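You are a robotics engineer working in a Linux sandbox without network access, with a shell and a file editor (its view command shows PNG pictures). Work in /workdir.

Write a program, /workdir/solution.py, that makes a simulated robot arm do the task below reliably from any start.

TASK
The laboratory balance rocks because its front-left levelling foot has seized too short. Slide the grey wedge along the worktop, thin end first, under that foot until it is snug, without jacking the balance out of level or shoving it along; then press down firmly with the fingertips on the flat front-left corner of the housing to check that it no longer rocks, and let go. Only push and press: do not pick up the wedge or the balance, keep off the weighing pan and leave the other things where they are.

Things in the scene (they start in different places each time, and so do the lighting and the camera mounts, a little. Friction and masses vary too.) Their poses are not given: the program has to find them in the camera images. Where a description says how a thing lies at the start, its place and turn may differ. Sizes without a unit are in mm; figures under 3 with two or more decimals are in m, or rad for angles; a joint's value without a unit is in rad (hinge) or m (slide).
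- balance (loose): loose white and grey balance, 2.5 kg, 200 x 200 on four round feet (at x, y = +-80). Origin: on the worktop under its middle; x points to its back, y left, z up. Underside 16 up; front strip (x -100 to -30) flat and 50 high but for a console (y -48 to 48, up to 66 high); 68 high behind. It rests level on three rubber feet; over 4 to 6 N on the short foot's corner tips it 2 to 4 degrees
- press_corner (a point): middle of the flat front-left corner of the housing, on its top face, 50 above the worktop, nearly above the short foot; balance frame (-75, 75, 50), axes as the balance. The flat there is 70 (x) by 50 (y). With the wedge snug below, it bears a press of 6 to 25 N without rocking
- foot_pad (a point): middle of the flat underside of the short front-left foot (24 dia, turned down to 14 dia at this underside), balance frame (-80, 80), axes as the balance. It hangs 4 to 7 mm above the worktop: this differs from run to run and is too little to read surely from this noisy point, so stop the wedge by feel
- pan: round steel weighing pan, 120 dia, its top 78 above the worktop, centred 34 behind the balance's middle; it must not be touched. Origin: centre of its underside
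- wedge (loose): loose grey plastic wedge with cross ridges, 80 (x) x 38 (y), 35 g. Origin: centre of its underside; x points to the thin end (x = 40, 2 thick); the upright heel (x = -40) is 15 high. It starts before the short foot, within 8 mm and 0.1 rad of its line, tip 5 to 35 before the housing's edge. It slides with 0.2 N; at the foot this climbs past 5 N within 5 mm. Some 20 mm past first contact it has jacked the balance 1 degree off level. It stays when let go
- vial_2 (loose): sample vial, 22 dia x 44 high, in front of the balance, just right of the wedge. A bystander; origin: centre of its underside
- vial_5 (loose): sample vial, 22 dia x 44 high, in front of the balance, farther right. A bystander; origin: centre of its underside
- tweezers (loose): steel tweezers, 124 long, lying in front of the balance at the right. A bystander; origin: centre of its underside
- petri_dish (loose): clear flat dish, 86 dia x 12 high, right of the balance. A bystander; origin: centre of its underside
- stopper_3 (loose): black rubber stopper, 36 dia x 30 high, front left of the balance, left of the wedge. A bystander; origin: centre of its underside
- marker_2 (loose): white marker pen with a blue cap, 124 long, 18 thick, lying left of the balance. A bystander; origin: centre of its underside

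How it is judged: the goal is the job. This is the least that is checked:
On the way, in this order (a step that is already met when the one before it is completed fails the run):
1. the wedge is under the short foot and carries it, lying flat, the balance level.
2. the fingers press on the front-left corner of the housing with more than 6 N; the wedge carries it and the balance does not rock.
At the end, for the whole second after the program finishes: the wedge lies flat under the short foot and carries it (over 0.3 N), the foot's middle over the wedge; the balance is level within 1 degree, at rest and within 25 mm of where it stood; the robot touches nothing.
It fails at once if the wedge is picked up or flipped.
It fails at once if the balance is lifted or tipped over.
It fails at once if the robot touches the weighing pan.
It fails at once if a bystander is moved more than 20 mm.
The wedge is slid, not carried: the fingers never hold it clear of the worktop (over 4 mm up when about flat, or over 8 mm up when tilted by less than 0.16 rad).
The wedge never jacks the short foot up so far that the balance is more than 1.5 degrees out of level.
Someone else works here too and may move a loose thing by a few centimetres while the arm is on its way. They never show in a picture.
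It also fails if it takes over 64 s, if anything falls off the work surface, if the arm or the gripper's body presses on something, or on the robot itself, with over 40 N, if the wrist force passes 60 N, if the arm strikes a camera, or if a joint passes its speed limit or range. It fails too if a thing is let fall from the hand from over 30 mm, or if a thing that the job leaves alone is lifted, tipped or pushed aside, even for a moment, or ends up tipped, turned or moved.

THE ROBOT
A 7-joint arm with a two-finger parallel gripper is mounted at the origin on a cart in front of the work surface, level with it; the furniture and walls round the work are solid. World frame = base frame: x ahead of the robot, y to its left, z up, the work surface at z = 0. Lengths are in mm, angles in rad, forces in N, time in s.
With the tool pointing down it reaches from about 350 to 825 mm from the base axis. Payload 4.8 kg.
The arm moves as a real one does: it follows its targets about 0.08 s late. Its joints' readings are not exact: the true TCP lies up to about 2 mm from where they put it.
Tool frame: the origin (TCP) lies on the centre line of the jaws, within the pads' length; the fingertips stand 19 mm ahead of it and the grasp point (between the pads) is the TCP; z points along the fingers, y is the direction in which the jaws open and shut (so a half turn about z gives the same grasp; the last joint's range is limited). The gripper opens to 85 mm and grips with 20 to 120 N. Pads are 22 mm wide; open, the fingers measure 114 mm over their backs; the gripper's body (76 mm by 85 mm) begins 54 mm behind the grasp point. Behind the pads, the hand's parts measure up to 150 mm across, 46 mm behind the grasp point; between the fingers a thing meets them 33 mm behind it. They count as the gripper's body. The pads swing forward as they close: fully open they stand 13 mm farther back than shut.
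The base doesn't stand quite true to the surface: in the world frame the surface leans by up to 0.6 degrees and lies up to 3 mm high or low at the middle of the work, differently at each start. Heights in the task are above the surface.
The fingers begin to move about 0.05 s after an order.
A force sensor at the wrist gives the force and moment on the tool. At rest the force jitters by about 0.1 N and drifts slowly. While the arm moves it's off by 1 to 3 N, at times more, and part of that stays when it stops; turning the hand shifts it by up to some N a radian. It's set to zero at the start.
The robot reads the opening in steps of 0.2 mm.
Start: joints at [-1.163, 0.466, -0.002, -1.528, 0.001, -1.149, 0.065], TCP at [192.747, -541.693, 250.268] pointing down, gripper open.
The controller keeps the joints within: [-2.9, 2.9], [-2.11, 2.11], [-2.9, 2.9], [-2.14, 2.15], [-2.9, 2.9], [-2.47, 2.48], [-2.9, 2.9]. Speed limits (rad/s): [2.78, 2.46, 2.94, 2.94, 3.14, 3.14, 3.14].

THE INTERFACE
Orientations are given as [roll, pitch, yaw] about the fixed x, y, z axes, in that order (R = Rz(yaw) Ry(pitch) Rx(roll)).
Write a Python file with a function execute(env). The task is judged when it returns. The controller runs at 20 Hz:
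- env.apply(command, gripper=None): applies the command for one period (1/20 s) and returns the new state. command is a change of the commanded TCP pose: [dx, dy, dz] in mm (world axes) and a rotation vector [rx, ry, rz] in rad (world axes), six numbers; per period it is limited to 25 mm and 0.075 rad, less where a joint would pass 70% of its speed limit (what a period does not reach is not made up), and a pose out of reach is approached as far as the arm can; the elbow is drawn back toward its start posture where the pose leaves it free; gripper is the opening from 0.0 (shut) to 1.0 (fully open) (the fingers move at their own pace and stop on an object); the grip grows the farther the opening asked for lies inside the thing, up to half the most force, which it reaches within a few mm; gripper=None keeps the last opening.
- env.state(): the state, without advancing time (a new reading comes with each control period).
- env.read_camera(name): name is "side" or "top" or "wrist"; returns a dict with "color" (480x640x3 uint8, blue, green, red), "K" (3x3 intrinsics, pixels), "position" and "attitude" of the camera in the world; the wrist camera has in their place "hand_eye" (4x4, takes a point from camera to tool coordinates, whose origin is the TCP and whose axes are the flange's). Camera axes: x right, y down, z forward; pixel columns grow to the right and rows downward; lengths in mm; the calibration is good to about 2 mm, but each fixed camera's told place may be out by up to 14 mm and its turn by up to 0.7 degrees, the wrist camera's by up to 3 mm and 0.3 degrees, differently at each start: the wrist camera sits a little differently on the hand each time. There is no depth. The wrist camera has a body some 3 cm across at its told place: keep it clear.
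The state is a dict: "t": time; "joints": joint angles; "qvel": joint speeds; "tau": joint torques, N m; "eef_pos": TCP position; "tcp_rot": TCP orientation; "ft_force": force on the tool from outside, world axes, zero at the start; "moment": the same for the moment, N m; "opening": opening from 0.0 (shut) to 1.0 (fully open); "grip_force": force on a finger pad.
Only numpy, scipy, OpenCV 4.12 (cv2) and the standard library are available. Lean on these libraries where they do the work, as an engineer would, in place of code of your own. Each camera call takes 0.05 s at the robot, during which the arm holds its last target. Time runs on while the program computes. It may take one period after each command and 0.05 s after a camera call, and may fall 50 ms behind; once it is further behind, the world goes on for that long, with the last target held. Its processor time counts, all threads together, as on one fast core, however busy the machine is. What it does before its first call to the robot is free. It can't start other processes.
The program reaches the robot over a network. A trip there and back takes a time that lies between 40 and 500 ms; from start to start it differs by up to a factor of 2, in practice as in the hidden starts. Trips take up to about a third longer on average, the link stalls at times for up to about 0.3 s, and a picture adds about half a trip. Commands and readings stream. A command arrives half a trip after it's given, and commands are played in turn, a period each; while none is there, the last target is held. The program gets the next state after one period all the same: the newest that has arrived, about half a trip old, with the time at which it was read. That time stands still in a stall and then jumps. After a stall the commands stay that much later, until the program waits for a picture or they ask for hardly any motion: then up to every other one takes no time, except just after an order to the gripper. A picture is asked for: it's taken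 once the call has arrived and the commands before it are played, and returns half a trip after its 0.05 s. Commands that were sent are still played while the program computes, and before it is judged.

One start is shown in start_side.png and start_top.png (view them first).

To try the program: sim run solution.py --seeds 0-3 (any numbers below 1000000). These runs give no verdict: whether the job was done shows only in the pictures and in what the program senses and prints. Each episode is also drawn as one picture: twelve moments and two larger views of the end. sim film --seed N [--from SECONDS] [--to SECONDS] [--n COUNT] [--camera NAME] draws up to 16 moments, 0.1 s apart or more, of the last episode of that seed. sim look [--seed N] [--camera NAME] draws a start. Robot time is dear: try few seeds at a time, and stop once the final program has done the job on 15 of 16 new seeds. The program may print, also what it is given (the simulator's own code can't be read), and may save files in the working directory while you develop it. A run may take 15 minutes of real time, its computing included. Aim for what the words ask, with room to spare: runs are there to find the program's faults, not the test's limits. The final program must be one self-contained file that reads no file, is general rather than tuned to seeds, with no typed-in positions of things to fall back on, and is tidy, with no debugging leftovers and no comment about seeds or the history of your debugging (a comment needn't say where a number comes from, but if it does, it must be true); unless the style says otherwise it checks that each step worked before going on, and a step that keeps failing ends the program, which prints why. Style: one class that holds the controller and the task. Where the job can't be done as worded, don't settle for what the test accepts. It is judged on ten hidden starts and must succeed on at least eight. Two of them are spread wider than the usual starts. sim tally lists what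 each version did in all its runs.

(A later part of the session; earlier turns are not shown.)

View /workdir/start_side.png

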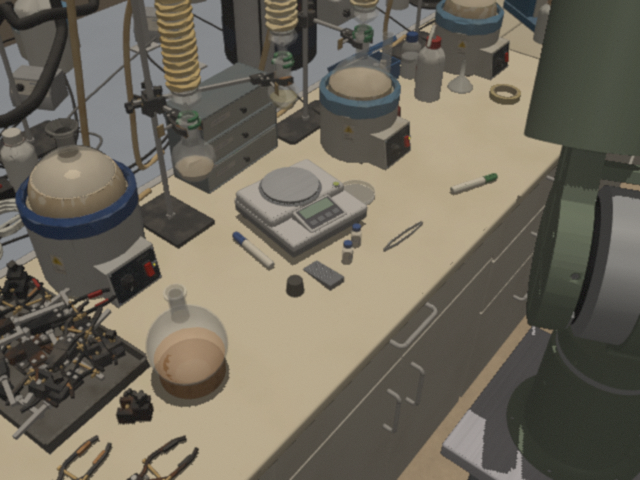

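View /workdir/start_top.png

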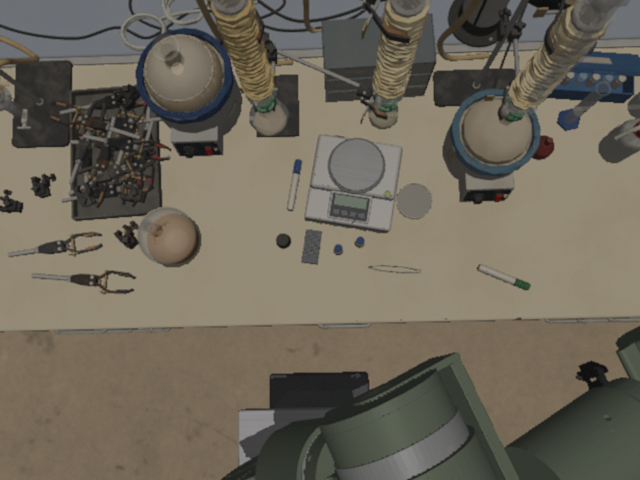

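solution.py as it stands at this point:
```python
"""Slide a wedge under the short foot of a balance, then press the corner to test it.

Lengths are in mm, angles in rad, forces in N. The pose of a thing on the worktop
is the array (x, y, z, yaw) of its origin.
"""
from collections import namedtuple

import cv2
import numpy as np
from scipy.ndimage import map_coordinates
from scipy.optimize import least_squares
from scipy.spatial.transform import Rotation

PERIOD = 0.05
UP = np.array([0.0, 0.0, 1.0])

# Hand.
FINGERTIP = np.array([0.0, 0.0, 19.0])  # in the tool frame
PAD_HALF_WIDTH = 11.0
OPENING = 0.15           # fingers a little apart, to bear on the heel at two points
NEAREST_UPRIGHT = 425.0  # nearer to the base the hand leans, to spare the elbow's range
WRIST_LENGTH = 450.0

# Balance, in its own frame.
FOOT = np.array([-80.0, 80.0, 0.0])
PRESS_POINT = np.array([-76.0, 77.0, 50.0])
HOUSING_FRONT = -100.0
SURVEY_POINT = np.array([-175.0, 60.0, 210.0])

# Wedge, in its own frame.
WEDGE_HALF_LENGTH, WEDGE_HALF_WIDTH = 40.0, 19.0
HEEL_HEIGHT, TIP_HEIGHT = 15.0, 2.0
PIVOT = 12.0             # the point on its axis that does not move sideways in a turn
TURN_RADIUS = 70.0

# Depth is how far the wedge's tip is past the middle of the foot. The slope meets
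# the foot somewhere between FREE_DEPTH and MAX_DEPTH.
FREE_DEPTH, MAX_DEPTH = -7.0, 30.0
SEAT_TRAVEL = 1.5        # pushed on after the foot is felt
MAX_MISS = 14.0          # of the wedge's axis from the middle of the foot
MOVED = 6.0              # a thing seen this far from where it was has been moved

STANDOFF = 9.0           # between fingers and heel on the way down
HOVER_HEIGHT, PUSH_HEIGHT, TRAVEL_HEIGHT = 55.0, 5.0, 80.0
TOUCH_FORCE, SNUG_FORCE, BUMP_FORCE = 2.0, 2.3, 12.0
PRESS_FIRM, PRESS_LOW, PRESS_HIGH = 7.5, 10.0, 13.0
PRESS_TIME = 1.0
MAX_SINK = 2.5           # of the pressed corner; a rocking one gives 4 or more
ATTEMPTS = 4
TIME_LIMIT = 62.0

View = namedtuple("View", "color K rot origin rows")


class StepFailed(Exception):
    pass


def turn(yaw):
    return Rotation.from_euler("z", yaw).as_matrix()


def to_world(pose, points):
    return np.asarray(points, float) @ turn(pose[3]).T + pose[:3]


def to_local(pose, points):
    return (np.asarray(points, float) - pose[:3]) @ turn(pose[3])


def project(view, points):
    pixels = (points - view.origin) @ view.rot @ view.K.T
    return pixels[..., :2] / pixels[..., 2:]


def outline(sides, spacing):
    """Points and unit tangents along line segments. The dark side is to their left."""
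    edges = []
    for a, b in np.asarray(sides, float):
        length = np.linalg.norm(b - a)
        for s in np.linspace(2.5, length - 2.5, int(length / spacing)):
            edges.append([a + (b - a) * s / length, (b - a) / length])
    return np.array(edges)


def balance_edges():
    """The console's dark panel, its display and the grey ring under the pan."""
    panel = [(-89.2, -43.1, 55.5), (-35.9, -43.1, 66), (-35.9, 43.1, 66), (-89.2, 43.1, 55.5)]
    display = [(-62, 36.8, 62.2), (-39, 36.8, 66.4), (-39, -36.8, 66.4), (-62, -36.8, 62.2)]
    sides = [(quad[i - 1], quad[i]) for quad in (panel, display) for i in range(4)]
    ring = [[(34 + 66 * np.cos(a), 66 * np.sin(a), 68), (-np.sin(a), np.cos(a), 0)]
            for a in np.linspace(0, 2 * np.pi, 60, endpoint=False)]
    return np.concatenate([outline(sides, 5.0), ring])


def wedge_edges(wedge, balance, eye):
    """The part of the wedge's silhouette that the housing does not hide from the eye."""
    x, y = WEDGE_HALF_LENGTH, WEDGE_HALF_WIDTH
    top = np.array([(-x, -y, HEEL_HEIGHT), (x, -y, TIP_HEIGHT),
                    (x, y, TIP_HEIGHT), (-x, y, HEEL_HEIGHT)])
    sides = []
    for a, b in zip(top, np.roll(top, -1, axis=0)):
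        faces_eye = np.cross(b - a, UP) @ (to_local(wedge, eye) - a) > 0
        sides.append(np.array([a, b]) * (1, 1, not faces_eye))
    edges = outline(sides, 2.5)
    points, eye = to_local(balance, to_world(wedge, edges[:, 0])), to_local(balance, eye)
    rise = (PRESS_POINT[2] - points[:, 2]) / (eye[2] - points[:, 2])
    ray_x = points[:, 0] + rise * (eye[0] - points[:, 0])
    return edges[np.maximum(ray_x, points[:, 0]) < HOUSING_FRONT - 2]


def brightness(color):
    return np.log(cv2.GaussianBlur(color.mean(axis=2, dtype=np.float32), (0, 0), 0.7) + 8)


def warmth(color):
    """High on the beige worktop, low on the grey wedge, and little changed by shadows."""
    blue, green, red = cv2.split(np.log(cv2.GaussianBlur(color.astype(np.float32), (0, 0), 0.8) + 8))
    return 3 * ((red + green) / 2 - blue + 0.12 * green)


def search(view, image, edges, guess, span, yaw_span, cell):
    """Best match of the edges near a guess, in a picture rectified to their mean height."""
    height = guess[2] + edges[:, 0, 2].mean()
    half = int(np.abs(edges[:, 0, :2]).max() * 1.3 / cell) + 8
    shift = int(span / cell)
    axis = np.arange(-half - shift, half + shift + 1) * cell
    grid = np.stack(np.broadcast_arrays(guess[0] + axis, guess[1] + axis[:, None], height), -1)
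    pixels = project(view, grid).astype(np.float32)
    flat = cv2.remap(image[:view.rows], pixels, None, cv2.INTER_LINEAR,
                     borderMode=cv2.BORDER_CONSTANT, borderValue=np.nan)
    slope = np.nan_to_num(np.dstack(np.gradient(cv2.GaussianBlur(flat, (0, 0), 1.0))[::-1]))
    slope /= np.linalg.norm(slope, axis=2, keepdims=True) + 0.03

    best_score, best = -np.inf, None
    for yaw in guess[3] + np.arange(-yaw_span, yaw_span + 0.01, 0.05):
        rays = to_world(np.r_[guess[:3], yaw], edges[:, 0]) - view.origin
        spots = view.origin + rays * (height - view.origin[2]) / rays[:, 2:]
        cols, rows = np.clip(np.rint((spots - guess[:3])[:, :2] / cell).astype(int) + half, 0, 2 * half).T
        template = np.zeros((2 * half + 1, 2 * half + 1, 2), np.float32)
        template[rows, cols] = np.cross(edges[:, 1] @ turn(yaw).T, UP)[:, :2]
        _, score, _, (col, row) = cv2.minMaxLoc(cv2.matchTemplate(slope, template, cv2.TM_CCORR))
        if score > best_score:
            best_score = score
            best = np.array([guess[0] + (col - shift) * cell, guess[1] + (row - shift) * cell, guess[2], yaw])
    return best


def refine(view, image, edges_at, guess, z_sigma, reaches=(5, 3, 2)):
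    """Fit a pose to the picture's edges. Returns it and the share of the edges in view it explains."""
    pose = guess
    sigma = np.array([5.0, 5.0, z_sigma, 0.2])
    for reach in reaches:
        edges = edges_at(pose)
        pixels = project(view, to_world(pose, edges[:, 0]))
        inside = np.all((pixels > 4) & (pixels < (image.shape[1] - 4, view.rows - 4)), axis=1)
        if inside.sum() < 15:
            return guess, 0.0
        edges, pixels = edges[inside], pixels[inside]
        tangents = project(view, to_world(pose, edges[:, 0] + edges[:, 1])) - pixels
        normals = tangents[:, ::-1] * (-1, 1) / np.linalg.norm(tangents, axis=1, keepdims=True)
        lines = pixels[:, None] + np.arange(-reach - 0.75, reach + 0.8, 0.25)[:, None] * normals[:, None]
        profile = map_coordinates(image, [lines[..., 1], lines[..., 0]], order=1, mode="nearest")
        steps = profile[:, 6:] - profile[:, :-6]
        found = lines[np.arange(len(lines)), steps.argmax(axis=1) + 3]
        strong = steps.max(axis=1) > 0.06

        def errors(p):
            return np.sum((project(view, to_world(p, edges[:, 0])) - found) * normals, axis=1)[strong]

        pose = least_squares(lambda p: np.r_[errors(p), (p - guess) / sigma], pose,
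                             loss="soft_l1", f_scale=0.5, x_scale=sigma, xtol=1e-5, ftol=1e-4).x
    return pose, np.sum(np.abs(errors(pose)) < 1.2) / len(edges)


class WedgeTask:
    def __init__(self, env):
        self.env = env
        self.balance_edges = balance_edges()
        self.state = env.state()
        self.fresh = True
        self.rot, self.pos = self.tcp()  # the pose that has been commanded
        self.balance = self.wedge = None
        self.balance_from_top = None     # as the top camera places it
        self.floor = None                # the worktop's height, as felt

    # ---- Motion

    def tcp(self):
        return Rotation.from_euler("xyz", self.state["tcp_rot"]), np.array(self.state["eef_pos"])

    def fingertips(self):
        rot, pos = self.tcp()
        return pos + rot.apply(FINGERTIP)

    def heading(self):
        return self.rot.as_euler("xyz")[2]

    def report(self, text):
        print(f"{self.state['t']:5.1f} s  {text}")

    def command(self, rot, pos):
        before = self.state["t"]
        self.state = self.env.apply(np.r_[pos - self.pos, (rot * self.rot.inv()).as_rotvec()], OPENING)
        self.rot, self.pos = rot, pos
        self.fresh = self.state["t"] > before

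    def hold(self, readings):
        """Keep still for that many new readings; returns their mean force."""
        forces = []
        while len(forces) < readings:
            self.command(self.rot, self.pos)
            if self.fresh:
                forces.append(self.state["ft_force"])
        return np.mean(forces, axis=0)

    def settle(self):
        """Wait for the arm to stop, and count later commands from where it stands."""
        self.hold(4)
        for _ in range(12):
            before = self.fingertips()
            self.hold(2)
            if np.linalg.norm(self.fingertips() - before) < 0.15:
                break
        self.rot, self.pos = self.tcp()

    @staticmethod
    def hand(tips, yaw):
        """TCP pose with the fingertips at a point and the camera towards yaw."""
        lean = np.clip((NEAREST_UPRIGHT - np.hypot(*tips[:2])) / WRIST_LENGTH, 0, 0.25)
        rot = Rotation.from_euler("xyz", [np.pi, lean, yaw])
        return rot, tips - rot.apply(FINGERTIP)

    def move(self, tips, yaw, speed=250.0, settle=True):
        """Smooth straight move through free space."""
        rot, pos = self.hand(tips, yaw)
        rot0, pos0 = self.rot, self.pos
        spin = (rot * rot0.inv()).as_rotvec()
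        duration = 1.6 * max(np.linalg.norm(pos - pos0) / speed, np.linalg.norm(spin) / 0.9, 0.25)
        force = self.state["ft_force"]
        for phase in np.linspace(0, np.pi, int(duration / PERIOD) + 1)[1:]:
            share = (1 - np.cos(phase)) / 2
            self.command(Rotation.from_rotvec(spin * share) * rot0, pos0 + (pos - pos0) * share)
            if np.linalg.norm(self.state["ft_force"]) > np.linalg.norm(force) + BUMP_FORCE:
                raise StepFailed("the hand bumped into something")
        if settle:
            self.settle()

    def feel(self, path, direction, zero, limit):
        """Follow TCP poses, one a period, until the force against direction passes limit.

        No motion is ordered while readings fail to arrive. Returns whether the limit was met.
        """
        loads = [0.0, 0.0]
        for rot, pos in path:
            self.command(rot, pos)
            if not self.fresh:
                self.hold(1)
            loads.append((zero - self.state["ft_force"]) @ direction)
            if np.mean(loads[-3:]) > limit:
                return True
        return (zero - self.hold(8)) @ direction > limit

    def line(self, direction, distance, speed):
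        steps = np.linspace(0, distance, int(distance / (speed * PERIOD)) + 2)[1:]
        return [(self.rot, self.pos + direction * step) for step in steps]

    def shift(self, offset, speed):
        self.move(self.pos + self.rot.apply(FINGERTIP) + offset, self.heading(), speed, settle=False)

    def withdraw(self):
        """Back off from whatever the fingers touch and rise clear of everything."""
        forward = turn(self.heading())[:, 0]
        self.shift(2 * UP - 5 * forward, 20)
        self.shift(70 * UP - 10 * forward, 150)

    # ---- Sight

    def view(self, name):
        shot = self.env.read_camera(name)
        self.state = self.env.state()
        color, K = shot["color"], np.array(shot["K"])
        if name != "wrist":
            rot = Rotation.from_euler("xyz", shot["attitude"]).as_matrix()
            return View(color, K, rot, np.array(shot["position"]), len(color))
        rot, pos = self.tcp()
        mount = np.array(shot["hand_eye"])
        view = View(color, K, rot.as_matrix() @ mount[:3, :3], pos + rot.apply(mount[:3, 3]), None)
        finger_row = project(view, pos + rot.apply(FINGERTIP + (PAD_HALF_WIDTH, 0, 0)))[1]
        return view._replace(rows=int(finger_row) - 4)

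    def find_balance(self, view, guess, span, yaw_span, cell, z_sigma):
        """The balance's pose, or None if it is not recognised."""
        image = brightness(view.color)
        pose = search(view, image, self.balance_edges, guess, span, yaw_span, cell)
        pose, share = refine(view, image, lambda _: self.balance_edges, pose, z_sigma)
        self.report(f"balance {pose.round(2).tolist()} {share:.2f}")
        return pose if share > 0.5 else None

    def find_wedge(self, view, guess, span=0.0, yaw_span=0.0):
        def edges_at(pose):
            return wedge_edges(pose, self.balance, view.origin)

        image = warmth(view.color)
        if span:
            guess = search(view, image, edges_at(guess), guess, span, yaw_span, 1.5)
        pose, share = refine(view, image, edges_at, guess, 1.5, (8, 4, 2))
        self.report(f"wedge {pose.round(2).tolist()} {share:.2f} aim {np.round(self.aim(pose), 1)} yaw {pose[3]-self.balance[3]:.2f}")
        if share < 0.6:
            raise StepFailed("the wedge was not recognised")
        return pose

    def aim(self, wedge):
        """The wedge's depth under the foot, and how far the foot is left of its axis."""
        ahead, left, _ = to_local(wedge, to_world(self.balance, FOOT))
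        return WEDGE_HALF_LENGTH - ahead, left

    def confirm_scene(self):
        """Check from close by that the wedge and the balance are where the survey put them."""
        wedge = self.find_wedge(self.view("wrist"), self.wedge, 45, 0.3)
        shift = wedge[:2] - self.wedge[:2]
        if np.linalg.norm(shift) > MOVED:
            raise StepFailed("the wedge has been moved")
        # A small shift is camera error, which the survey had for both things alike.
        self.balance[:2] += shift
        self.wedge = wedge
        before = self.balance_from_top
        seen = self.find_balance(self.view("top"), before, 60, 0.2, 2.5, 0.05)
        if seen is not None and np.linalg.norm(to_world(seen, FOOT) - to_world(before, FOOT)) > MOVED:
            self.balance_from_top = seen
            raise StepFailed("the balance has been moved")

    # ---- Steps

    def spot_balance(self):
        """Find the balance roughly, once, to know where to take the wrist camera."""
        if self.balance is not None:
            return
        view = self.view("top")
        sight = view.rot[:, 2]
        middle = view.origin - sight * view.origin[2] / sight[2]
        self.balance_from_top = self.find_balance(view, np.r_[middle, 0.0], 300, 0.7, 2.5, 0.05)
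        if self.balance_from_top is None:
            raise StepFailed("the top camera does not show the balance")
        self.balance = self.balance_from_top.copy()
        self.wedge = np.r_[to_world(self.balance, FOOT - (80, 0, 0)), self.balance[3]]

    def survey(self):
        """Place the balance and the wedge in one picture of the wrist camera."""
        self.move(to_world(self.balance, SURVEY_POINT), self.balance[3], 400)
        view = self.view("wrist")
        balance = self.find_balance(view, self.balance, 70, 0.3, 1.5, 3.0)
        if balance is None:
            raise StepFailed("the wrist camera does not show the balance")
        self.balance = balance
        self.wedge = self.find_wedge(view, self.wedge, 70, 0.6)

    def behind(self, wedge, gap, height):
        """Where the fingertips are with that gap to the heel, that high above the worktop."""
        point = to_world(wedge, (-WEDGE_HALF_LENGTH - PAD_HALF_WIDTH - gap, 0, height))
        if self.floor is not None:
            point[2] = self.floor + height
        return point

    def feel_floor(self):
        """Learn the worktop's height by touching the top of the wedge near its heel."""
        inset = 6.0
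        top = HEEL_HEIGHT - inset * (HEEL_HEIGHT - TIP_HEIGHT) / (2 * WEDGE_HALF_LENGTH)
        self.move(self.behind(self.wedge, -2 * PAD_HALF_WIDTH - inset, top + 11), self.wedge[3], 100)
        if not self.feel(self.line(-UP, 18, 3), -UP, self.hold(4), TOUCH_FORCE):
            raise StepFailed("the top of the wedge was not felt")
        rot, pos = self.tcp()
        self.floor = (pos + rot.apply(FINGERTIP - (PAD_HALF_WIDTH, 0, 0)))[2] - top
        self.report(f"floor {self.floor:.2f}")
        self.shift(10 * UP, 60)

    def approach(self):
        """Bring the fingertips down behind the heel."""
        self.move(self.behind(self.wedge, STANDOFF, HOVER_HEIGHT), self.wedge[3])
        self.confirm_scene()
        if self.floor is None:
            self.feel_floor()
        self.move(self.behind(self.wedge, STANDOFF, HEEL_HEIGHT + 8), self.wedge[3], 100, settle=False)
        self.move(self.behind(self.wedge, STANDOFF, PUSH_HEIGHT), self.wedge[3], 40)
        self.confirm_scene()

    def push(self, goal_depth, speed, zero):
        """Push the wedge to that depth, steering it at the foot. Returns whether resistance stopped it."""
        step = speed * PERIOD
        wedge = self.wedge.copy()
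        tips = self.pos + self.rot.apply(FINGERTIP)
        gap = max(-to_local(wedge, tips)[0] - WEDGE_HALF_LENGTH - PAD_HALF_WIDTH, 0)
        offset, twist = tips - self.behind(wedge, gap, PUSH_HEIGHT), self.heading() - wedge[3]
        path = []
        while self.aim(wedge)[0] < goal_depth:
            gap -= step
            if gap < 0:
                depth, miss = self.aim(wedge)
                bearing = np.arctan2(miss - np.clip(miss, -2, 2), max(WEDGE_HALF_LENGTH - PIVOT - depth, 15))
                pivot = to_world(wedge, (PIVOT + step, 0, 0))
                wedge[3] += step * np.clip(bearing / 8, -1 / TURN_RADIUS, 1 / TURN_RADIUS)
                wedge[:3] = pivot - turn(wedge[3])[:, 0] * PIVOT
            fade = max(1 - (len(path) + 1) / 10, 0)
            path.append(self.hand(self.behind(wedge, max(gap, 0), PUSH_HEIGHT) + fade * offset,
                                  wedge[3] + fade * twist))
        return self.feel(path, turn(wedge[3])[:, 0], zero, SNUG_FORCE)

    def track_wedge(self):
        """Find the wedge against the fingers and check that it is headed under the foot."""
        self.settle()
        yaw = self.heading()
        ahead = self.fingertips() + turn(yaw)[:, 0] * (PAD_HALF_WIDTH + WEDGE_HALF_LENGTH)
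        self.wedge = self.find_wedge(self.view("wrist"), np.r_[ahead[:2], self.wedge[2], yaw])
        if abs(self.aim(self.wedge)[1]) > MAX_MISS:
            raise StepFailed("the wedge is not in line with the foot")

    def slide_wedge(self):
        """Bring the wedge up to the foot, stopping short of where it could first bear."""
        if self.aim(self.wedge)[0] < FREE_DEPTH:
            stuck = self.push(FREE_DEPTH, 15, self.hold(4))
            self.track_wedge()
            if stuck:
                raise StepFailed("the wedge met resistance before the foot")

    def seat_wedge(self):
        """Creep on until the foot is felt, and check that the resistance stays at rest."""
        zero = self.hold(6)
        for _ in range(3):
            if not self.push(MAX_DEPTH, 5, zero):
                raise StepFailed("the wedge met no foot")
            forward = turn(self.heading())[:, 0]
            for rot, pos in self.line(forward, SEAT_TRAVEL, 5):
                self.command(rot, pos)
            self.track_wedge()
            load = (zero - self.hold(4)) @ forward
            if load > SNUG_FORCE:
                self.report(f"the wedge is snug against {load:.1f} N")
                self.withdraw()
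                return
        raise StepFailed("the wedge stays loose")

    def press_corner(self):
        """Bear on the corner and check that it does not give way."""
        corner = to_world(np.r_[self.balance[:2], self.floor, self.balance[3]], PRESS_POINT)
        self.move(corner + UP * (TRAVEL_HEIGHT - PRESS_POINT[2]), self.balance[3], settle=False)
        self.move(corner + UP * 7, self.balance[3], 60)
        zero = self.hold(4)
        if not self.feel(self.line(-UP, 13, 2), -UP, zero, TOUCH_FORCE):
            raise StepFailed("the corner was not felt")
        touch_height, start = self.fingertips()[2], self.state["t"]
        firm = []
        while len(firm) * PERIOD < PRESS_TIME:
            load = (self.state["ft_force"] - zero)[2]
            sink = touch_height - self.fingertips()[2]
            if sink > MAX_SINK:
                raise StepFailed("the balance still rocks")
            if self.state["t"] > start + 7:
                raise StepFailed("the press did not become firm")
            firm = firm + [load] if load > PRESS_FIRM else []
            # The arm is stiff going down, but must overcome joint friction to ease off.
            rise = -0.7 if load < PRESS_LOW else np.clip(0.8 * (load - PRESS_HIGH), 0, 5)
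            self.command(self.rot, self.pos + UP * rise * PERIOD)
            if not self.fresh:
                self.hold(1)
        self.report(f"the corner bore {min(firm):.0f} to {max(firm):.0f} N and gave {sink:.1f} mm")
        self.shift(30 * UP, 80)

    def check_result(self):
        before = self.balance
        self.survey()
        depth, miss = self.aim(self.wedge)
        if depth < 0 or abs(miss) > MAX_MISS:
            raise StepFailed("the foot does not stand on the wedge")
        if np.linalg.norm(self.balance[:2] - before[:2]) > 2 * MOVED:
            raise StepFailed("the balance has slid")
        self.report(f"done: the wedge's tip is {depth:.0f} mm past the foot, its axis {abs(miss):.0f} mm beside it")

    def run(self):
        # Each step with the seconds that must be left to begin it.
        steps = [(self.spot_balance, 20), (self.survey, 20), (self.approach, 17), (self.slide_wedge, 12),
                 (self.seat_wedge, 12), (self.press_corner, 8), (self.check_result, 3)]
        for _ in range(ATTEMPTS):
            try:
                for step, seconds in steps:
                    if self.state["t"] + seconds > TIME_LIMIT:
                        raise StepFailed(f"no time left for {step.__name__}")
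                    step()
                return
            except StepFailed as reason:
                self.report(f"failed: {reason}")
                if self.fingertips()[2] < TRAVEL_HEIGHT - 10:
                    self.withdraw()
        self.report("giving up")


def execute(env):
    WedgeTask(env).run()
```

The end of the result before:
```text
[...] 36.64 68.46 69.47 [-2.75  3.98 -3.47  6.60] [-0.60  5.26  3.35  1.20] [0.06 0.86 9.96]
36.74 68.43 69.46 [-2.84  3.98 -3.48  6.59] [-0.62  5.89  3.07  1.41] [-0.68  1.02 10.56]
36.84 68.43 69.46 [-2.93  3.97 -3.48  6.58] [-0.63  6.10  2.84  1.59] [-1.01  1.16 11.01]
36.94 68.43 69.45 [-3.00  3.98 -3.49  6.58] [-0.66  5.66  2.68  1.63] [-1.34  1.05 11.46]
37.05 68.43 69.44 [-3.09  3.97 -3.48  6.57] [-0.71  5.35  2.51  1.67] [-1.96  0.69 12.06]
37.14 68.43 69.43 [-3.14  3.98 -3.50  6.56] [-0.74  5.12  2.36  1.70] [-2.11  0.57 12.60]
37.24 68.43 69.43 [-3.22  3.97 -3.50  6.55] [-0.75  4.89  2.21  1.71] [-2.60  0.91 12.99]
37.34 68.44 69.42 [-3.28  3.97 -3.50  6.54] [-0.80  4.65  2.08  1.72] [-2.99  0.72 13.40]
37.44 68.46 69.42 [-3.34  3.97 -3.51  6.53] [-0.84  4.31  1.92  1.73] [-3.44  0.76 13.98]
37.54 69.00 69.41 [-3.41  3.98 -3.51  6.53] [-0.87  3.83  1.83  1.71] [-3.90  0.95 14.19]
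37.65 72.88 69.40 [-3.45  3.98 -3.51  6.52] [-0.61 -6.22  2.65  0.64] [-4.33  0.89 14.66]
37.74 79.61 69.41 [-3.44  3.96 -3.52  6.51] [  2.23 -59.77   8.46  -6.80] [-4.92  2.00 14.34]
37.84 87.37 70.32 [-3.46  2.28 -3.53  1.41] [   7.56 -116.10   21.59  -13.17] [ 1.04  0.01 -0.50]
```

```bash
cd /workdir; python3 - <<'E'
s=open('solution.py').read()
def rep(a,b):
    global s
    assert s.count(a)==1,a
    s=s.replace(a,b)
def between(a,b,new):
    global s
    i=s.index(a);j=s.index(b,i); s=s[:i]+new+s[j:]
rep("from collections import namedtuple","from collections import deque, namedtuple")
rep("PRESS_FIRM, PRESS_LOW, PRESS_HIGH = 7.5, 10.0, 13.0\n","PRESS_FIRM, PRESS_AIM = 7.5, 9.5  # the least that counts, and what the fingers creep down to\n")
rep("        self.fresh = True\n","        self.fresh = True                # whether the last period brought a new reading\n        self.forces = deque(maxlen=6)    # the latest readings\n")
rep("        self.floor = None                # the worktop's height, as felt\n","        self.floor = None                # the worktop's height, as felt\n        self.seated = False\n")
between("        self.fresh = self.state[","    def settle(",'''        self.fresh = self.state["t"] > before
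        if self.fresh:
            self.forces.append(self.state["ft_force"])

    def hold(self, readings):
        """Keep still for that many new readings."""
        while readings:
            self.command(self.rot, self.pos)
            readings -= self.fresh

    def force(self):
        return np.mean(self.forces, axis=0)

''')
between("    def move(","    # ---- Sight",'''    def glide(self, tips, yaw, speed):
        """TCP poses, one a period, of a smooth straight move."""
        rot, pos = self.hand(tips, yaw)
        spin = (rot * self.rot.inv()).as_rotvec()
        duration = 1.6 * max(np.linalg.norm(pos - self.pos) / speed, np.linalg.norm(spin) / 0.9, 0.25)
        shares = (1 - np.cos(np.linspace(0, np.pi, int(duration / PERIOD) + 1)[1:])) / 2
        return [(Rotation.from_rotvec(spin * s) * self.rot, self.pos + (pos - self.pos) * s) for s in shares]

    def line(self, direction, distance, speed):
        """TCP poses, one a period, of a move at constant speed."""
        steps = np.linspace(0, distance, int(distance / (speed * PERIOD)) + 2)[1:]
        return [(self.rot, self.pos + direction * step) for step in steps]

    def follow(self, path):
        """Follow a path through free space."""
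        for rot, pos in path:
            self.command(rot, pos)
            if np.linalg.norm(self.state["ft_force"]) > BUMP_FORCE:
                raise StepFailed("the hand bumped into something")

    def move(self, tips, yaw, speed=250.0):
        self.follow(self.glide(tips, yaw, speed))

    def feel(self, path, direction, zero, limit):
        """Follow a path until the force against direction passes limit; returns whether it did.

        No motion is ordered while readings fail to arrive.
        """
        loads = [0.0, 0.0]
        for rot, pos in path:
            self.command(rot, pos)
            if not self.fresh:
                self.hold(1)
            loads.append((zero - self.state["ft_force"]) @ direction)
            if np.mean(loads[-3:]) > limit or loads[-1] > 1.6 * limit:
                return True
        return False

    def touch_down(self, height, margin, creep):
        """Lower the fingertips onto a face within margin of that height; returns the unloaded force.

        The hand slows down without stopping, since joints that have stopped start again with a jerk.
        """
        path, drop, speed = [], 0.0, 0.0
        distance = self.target()[2] - height - margin
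        while drop < distance:
            speed = min(speed + 8, 50, creep + 3 * (distance - drop))
            drop += speed * PERIOD
            path.append((self.rot, self.pos - UP * drop))
        if self.feel(path, -UP, self.force(), 3 * TOUCH_FORCE):
            raise StepFailed("the fingers met something too high")
        zero = self.force()
        if not self.feel(self.line(-UP, 2 * margin + 1, creep), -UP, zero, TOUCH_FORCE):
            raise StepFailed("the fingers felt nothing below them")
        return zero

    def release(self, offset, speed):
        """Move away from a contact."""
        for rot, pos in self.glide(self.target() + offset, self.heading(), speed):
            self.command(rot, pos)

    def withdraw(self):
        """Back off from whatever the fingers touch and rise clear of everything."""
        forward = turn(self.heading())[:, 0]
        self.release(2 * UP - 6 * forward, 15)
        self.release(70 * UP - 10 * forward, 150)

''')
rep("    def heading(self):",'''    def target(self):
        """Where the fingertips have been commanded to."""
        return self.pos + self.rot.apply(FINGERTIP)

    def heading(self):''')
between("    def find_wedge(","    def aim(",'''    def find_wedge(self, view, guess, span):
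        """The wedge's pose: close to the guess, or else within span of it."""
        def edges_at(pose):
            return wedge_edges(pose, self.balance, view.origin)

        image = warmth(view.color)
        pose, share = refine(view, image, edges_at, guess, 1.5, (8, 4, 2))
        if share < 0.9:
            rough = search(view, image, edges_at(guess), guess, span, 0.6, 1.5)
            pose, share = max((pose, share), refine(view, image, edges_at, rough, 1.5, (8, 4, 2)),
                              key=lambda fit: fit[1])
        self.report(f"wedge {pose.round(2).tolist()} {share:.2f} aim {np.round(self.aim(pose), 1)} yaw {pose[3]-self.balance[3]:.2f}")
        if share < 0.65:
            raise StepFailed("the wedge was not recognised")
        return pose

''')
rep('self.wedge, 45, 0.3)','self.wedge, 45)')
rep('''        self.move(to_world(self.balance, SURVEY_POINT), self.balance[3], 400)
''','''        self.move(to_world(self.balance, SURVEY_POINT), self.balance[3], 400)
        self.settle()
''')
rep("self.wedge, 70, 0.6)","self.wedge, 70)")
rep('''        """Find the balance roughly, once, to know where to take the wrist camera."""
        if self.balance is not None:
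            return
''','''        """Find the balance roughly, to know where to take the wrist camera."""
''')
between("        self.move(self.behind(self.wedge, -2 *","    def push(",'''        self.move(self.behind(self.wedge, -2 * PAD_HALF_WIDTH - inset, top + 25), self.wedge[3], 100)
        self.touch_down(self.wedge[2] + top + TOUCH_BIAS, 5.5, 2.0)
        rot, pos = self.tcp()
        self.floor = (pos + rot.apply(FINGERTIP - (PAD_HALF_WIDTH, 0, 0)))[2] - top
        self.report(f"floor {self.floor:.2f}")
        self.release(14 * UP, 60)

    def approach(self):
        """Bring the fingertips down behind the heel."""
        self.move(self.behind(self.wedge, STANDOFF, HOVER_HEIGHT), self.wedge[3])
        self.confirm_scene()
        if self.floor is None:
            self.feel_floor()
        self.move(self.behind(self.wedge, STANDOFF, HEEL_HEIGHT + 10), self.wedge[3], 80)
        self.move(self.behind(self.wedge, STANDOFF, PUSH_HEIGHT), self.wedge[3], 30)
        self.confirm_scene()

''')
rep('''        wedge = self.find_wedge(self.view("wrist"), self.wedge, 45)''','''        self.settle()
        wedge = self.find_wedge(self.view("wrist"), self.wedge, 45)''')
rep("STANDOFF = 9.0 ","TOUCH_BIAS = 1.5         # things are felt about this much higher than they are seen\nSTANDOFF = 9.0 ")
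rep("        tips = self.pos + self.rot.apply(FINGERTIP)\n","        tips = self.target()\n")
between("    def track_wedge(","    def check_result(",'''    def pushed_wedge(self):
        """The wedge's pose if its heel lies against the fingers."""
        yaw = self.heading()
        middle = self.fingertips() + turn(yaw)[:, 0] * (PAD_HALF_WIDTH + WEDGE_HALF_LENGTH)
        return np.r_[middle[:2], self.wedge[2], yaw]

    def slide_wedge(self):
        """Bring the wedge up to the foot, stopping short of where it could first bear."""
        if self.aim(self.wedge)[0] < FREE_DEPTH:
            self.hold(6)
            stuck = self.push(FREE_DEPTH, 15, self.force())
            self.settle()
            self.wedge = self.find_wedge(self.view("wrist"), self.pushed_wedge(), 30)
            if stuck:
                raise StepFailed("the wedge met resistance before the foot")
        if abs(self.aim(self.wedge)[1]) > MAX_MISS:
            raise StepFailed("the wedge is not in line with the foot")

    def seat_wedge(self):
        """Creep on until the foot is felt, and check that the resistance stays at rest."""
        self.hold(6)
        zero = self.force()
        for _ in range(3):
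            if not self.push(MAX_DEPTH, 5, zero):
                raise StepFailed("the wedge met no foot")
            forward = turn(self.heading())[:, 0]
            for rot, pos in self.line(forward, SEAT_TRAVEL, 5):
                self.command(rot, pos)
            self.hold(10)
            self.wedge = self.pushed_wedge()
            load = (zero - self.force()) @ forward
            if load > SNUG_FORCE:
                self.report(f"the wedge is snug against {load:.1f} N")
                self.seated = True
                self.withdraw()
                return
        raise StepFailed("the wedge stays loose")

    def press_corner(self):
        """Bear on the corner and check that it does not give way."""
        corner = to_world(np.r_[self.balance[:2], self.floor, self.balance[3]], PRESS_POINT)
        self.move(corner + UP * (TRAVEL_HEIGHT - PRESS_POINT[2]), self.balance[3], 150)
        self.hold(8)
        zero = self.touch_down(corner[2], 4.0, 1.5)
        touch_height, start = self.fingertips()[2], self.state["t"]
        firm = []  # (time, load) since the press became firm
        while not firm or firm[-1][0] - firm[0][0] < PRESS_TIME:
            if touch_height - self.fingertips()[2] > MAX_SINK:
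                self.seated = False
                raise StepFailed("the balance still rocks")
            if self.state["t"] > start + 7:
                raise StepFailed("the press did not become firm")
            load = (self.state["ft_force"] - zero)[2]
            firm = firm + [(self.state["t"], load)] if load > PRESS_FIRM else []
            if load < PRESS_AIM and self.fresh:
                self.command(self.rot, self.pos - UP * 0.7 * PERIOD)
            elif load < PRESS_AIM:
                self.hold(1)
            else:
                # Waiting for a picture freezes the joint targets. Under commands, even zero
                # ones, the elbow keeps drifting and the force builds up.
                self.view("top")
        loads = [load for _, load in firm]
        self.report(f"the corner bore {min(loads):.0f} to {max(loads):.0f} N "
                    f"and gave {touch_height - self.fingertips()[2]:.1f} mm")
        self.release(30 * UP, 100)

''')
between("    def run(","def execute",'''    def attempt(self):
        # Each step comes with the seconds that must be left to begin it.
        steps = [(self.spot_balance, 30)] if self.balance is None else []
        steps += [(self.survey, 12)]
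        if not self.seated:
            steps += [(self.approach, 18), (self.slide_wedge, 13), (self.seat_wedge, 13)]
        for step, seconds in steps + [(self.press_corner, 8), (self.check_result, 3)]:
            if self.state["t"] + seconds > TIME_LIMIT:
                raise StepFailed(f"no time left for {step.__name__}")
            step()

    def run(self):
        for _ in range(ATTEMPTS):
            try:
                return self.attempt()
            except StepFailed as reason:
                self.report(f"failed: {reason}")
                if self.target()[2] < TRAVEL_HEIGHT - 10:
                    self.withdraw()
        self.report("giving up")


''')
open('solution.py','w').write(s)
E
cat > cmp.py <<'E'
import pickle,sys,numpy as np,cv2
out=[]
for t in sys.argv[1:]:
    L=pickle.load(open(f'data/r{t}.pkl','rb'))
    T=[c['color'] for c in L['shots'] if c['name']=='top'];W=[c['color'] for c in L['shots'] if c['name']=='wrist']
    g=lambda i:cv2.cvtColor(i,cv2.COLOR_BGR2GRAY)
    f=lambda a,b:np.dstack([g(a),g(a),g(b)])
    out.append(np.hstack([cv2.resize(f(T[0],T[2] if len(T)>2 else T[-1])[110:330,200:520],None,fx=1.2,fy=1.2)[:264],f(W[0],W[-1])[:264,180:]]))
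if len(out)%2: out.append(out[0]*0)
cv2.imwrite('pics/m2.png',np.vstack([np.hstack(out[i:i+2]) for i in range(0,len(out),2)]))
E
python3 cmp.py 343964 313167 327126 325059 316444 324942 335636 304153 304115 344562 305167
cat solution.py wrap.py > dev.py; sim run dev.py --seeds 8,9,11,14
```

View /workdir/pics/m2.png

```text
seed 8: ran (35.98 s, 0.43 s of it while the program computed)
  peaks (forces smoothed over 0.04 s; joint_speed as a share of its limit): {'wrist_N': 19.79, 'joint_speed': 0.41}
  printed:
      0.1 s  balance [612.28, 1.5, 0.0, 0.17] 0.99
      4.5 s  balance [609.8, 7.06, -3.41, 0.15] 0.96
      4.5 s  wedge [449.24, 62.35, -3.44, 0.13] 1.00 aim [-30.3   2.7] yaw -0.02
      7.2 s  wedge [449.04, 60.57, -1.99, 0.13] 1.00 aim [-30.7   4.6] yaw -0.03
      7.5 s  balance [612.27, 1.5, 0.0, 0.17] 0.99
     12.4 s  floor -0.39
     15.2 s  wedge [450.32, 60.45, -1.22, 0.13] 1.00 aim [-29.1   2.8] yaw -0.02
     15.4 s  balance [612.29, 1.49, 0.0, 0.17] 0.99
     19.0 s  wedge [474.52, 64.54, -1.56, 0.14] 1.00 aim [-5.8  1.2] yaw -0.01
     23.6 s  the wedge is snug against 5.9 N
     32.1 s  the corner bore 8 to 13 N and gave 0.2 mm
     34.5 s  balance [610.05, 7.06, -3.41, 0.15] 0.97
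     34.5 s  wedge [489.58, 67.56, -2.56, 0.14] 1.00 aim [10.1  2.3] yaw -0.01
     34.5 s  done: the wedge's tip is 10 mm past the foot, its axis 2 mm beside it
    log 316444
seed 9: ran (35.33 s, 0.42 s of it while the program computed)
  peaks (forces smoothed over 0.04 s; joint_speed as a share of its limit): {'wrist_N': 14.36, 'joint_speed': 0.35}
  printed:
      0.1 s  balance [623.18, -147.05, -0.0, 0.16] 0.98
      4.2 s  balance [609.83, -154.63, -2.55, 0.15] 0.95
      4.2 s  wedge [444.11, -91.1, -1.6, 0.23] 1.00 aim [-33.7 -13.5] yaw 0.08
      6.8 s  wedge [443.89, -93.37, -0.89, 0.23] 1.00 aim [-34.4 -11.2] yaw 0.08
      7.0 s  balance [623.18, -147.05, -0.0, 0.16] 0.98
     12.2 s  floor -0.54
     14.8 s  wedge [444.01, -93.83, -0.59, 0.23] 1.00 aim [-33.7 -13.1] yaw 0.09
     14.9 s  balance [623.17, -147.05, -0.0, 0.16] 0.98
     18.5 s  wedge [471.51, -91.95, -1.17, 0.02] 1.00 aim [-7.3  1. ] yaw -0.13
     22.8 s  the wedge is snug against 6.2 N
     32.0 s  the corner bore 8 to 14 N and gave 0.2 mm
     33.9 s  balance [610.44, -154.81, -2.18, 0.15] 0.93
     33.9 s  wedge [488.08, -91.39, -1.51, 0.02] 1.00 aim [8.6 3.3] yaw -0.13
     33.9 s  done: the wedge's tip is 9 mm past the foot, its axis 3 mm beside it
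    log 324942
seed 11: ran (37.93 s, 0.42 s of it while the program computed)
  peaks (forces smoothed over 0.04 s; joint_speed as a share of its limit): {'wrist_N': 17.47, 'joint_speed': 0.41}
  printed:
      0.1 s  balance [571.88, -88.94, -0.0, -0.28] 0.97
      4.0 s  balance [584.74, -91.1, -6.91, -0.3] 0.97
      4.0 s  wedge [446.5, 42.65, -5.19, -0.35] 0.96 aim [-51.9  -1.9] yaw -0.05
      6.7 s  wedge [446.56, 41.87, -6.32, -0.38] 1.00 aim [-51.6   1. ] yaw -0.08
      6.9 s  balance [571.9, -88.95, -0.0, -0.28] 0.98
     10.7 s  floor -3.42
     13.3 s  wedge [448.28, 41.82, -6.03, -0.38] 1.00 aim [-50.3  -0.2] yaw -0.08
     13.5 s  balance [571.88, -88.94, -0.0, -0.28] 0.97
     18.0 s  wedge [489.42, 25.47, -6.76, -0.38] 1.00 aim [-7.7  0.5] yaw -0.08
     26.0 s  the wedge is snug against 7.9 N
     34.2 s  the corner bore 13 to 17 N and gave 0.1 mm
     36.4 s  balance [584.99, -90.9, -7.04, -0.3] 0.96
     36.4 s  wedge [518.34, 13.59, -7.65, -0.37] 1.00 aim [25.4  1. ] yaw -0.07
     36.4 s  done: the wedge's tip is 25 mm past the foot, its axis 1 mm beside it
    log 304153
seed 14: ran (35.94 s, 0.39 s of it while the program computed)
  peaks (forces smoothed over 0.04 s; joint_speed as a share of its limit): {'wrist_N': 15.93, 'joint_speed': 0.4}
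  printed:
      0.1 s  balance [623.55, 13.32, -0.0, 0.22] 1.00
      4.0 s  balance [624.2, -4.56, -3.38, 0.2] 0.98
      4.0 s  wedge [454.71, 45.04, -3.27, 0.24] 1.00 aim [-36.5  -5.1] yaw 0.05
      6.7 s  wedge [454.73, 42.35, -2.49, 0.24] 1.00 aim [-37.1  -2.2] yaw 0.04
      6.9 s  balance [623.54, 13.32, -0.0, 0.22] 1.00
     11.7 s  floor -1.19
     14.3 s  wedge [455.98, 42.05, -1.86, 0.24] 1.00 aim [-35.3  -4.4] yaw 0.04
     14.5 s  balance [623.55, 13.32, -0.0, 0.22] 1.00
     18.1 s  wedge [484.87, 47.99, -2.48, 0.19] 1.00 aim [-7.1 -1.3] yaw -0.01
     24.2 s  the wedge is snug against 9.5 N
     32.1 s  the corner bore 10 to 13 N and gave 0.1 mm
     34.5 s  balance [624.69, -4.25, -3.28, 0.2] 0.98
     34.5 s  wedge [507.68, 53.58, -3.11, 0.18] 1.00 aim [16.5  0.8] yaw -0.01
     34.5 s  done: the wedge's tip is 17 mm past the foot, its axis 1 mm beside it
    log 305167
seed 8 drawn, picture: /workdir/pics/film_24_8.png
seed 9 drawn, picture: /workdir/pics/film_24_9.png
seed 11 drawn, picture: /workdir/pics/film_24_11.png
seed 14 drawn, picture: /workdir/pics/film_24_14.png
4 run
```

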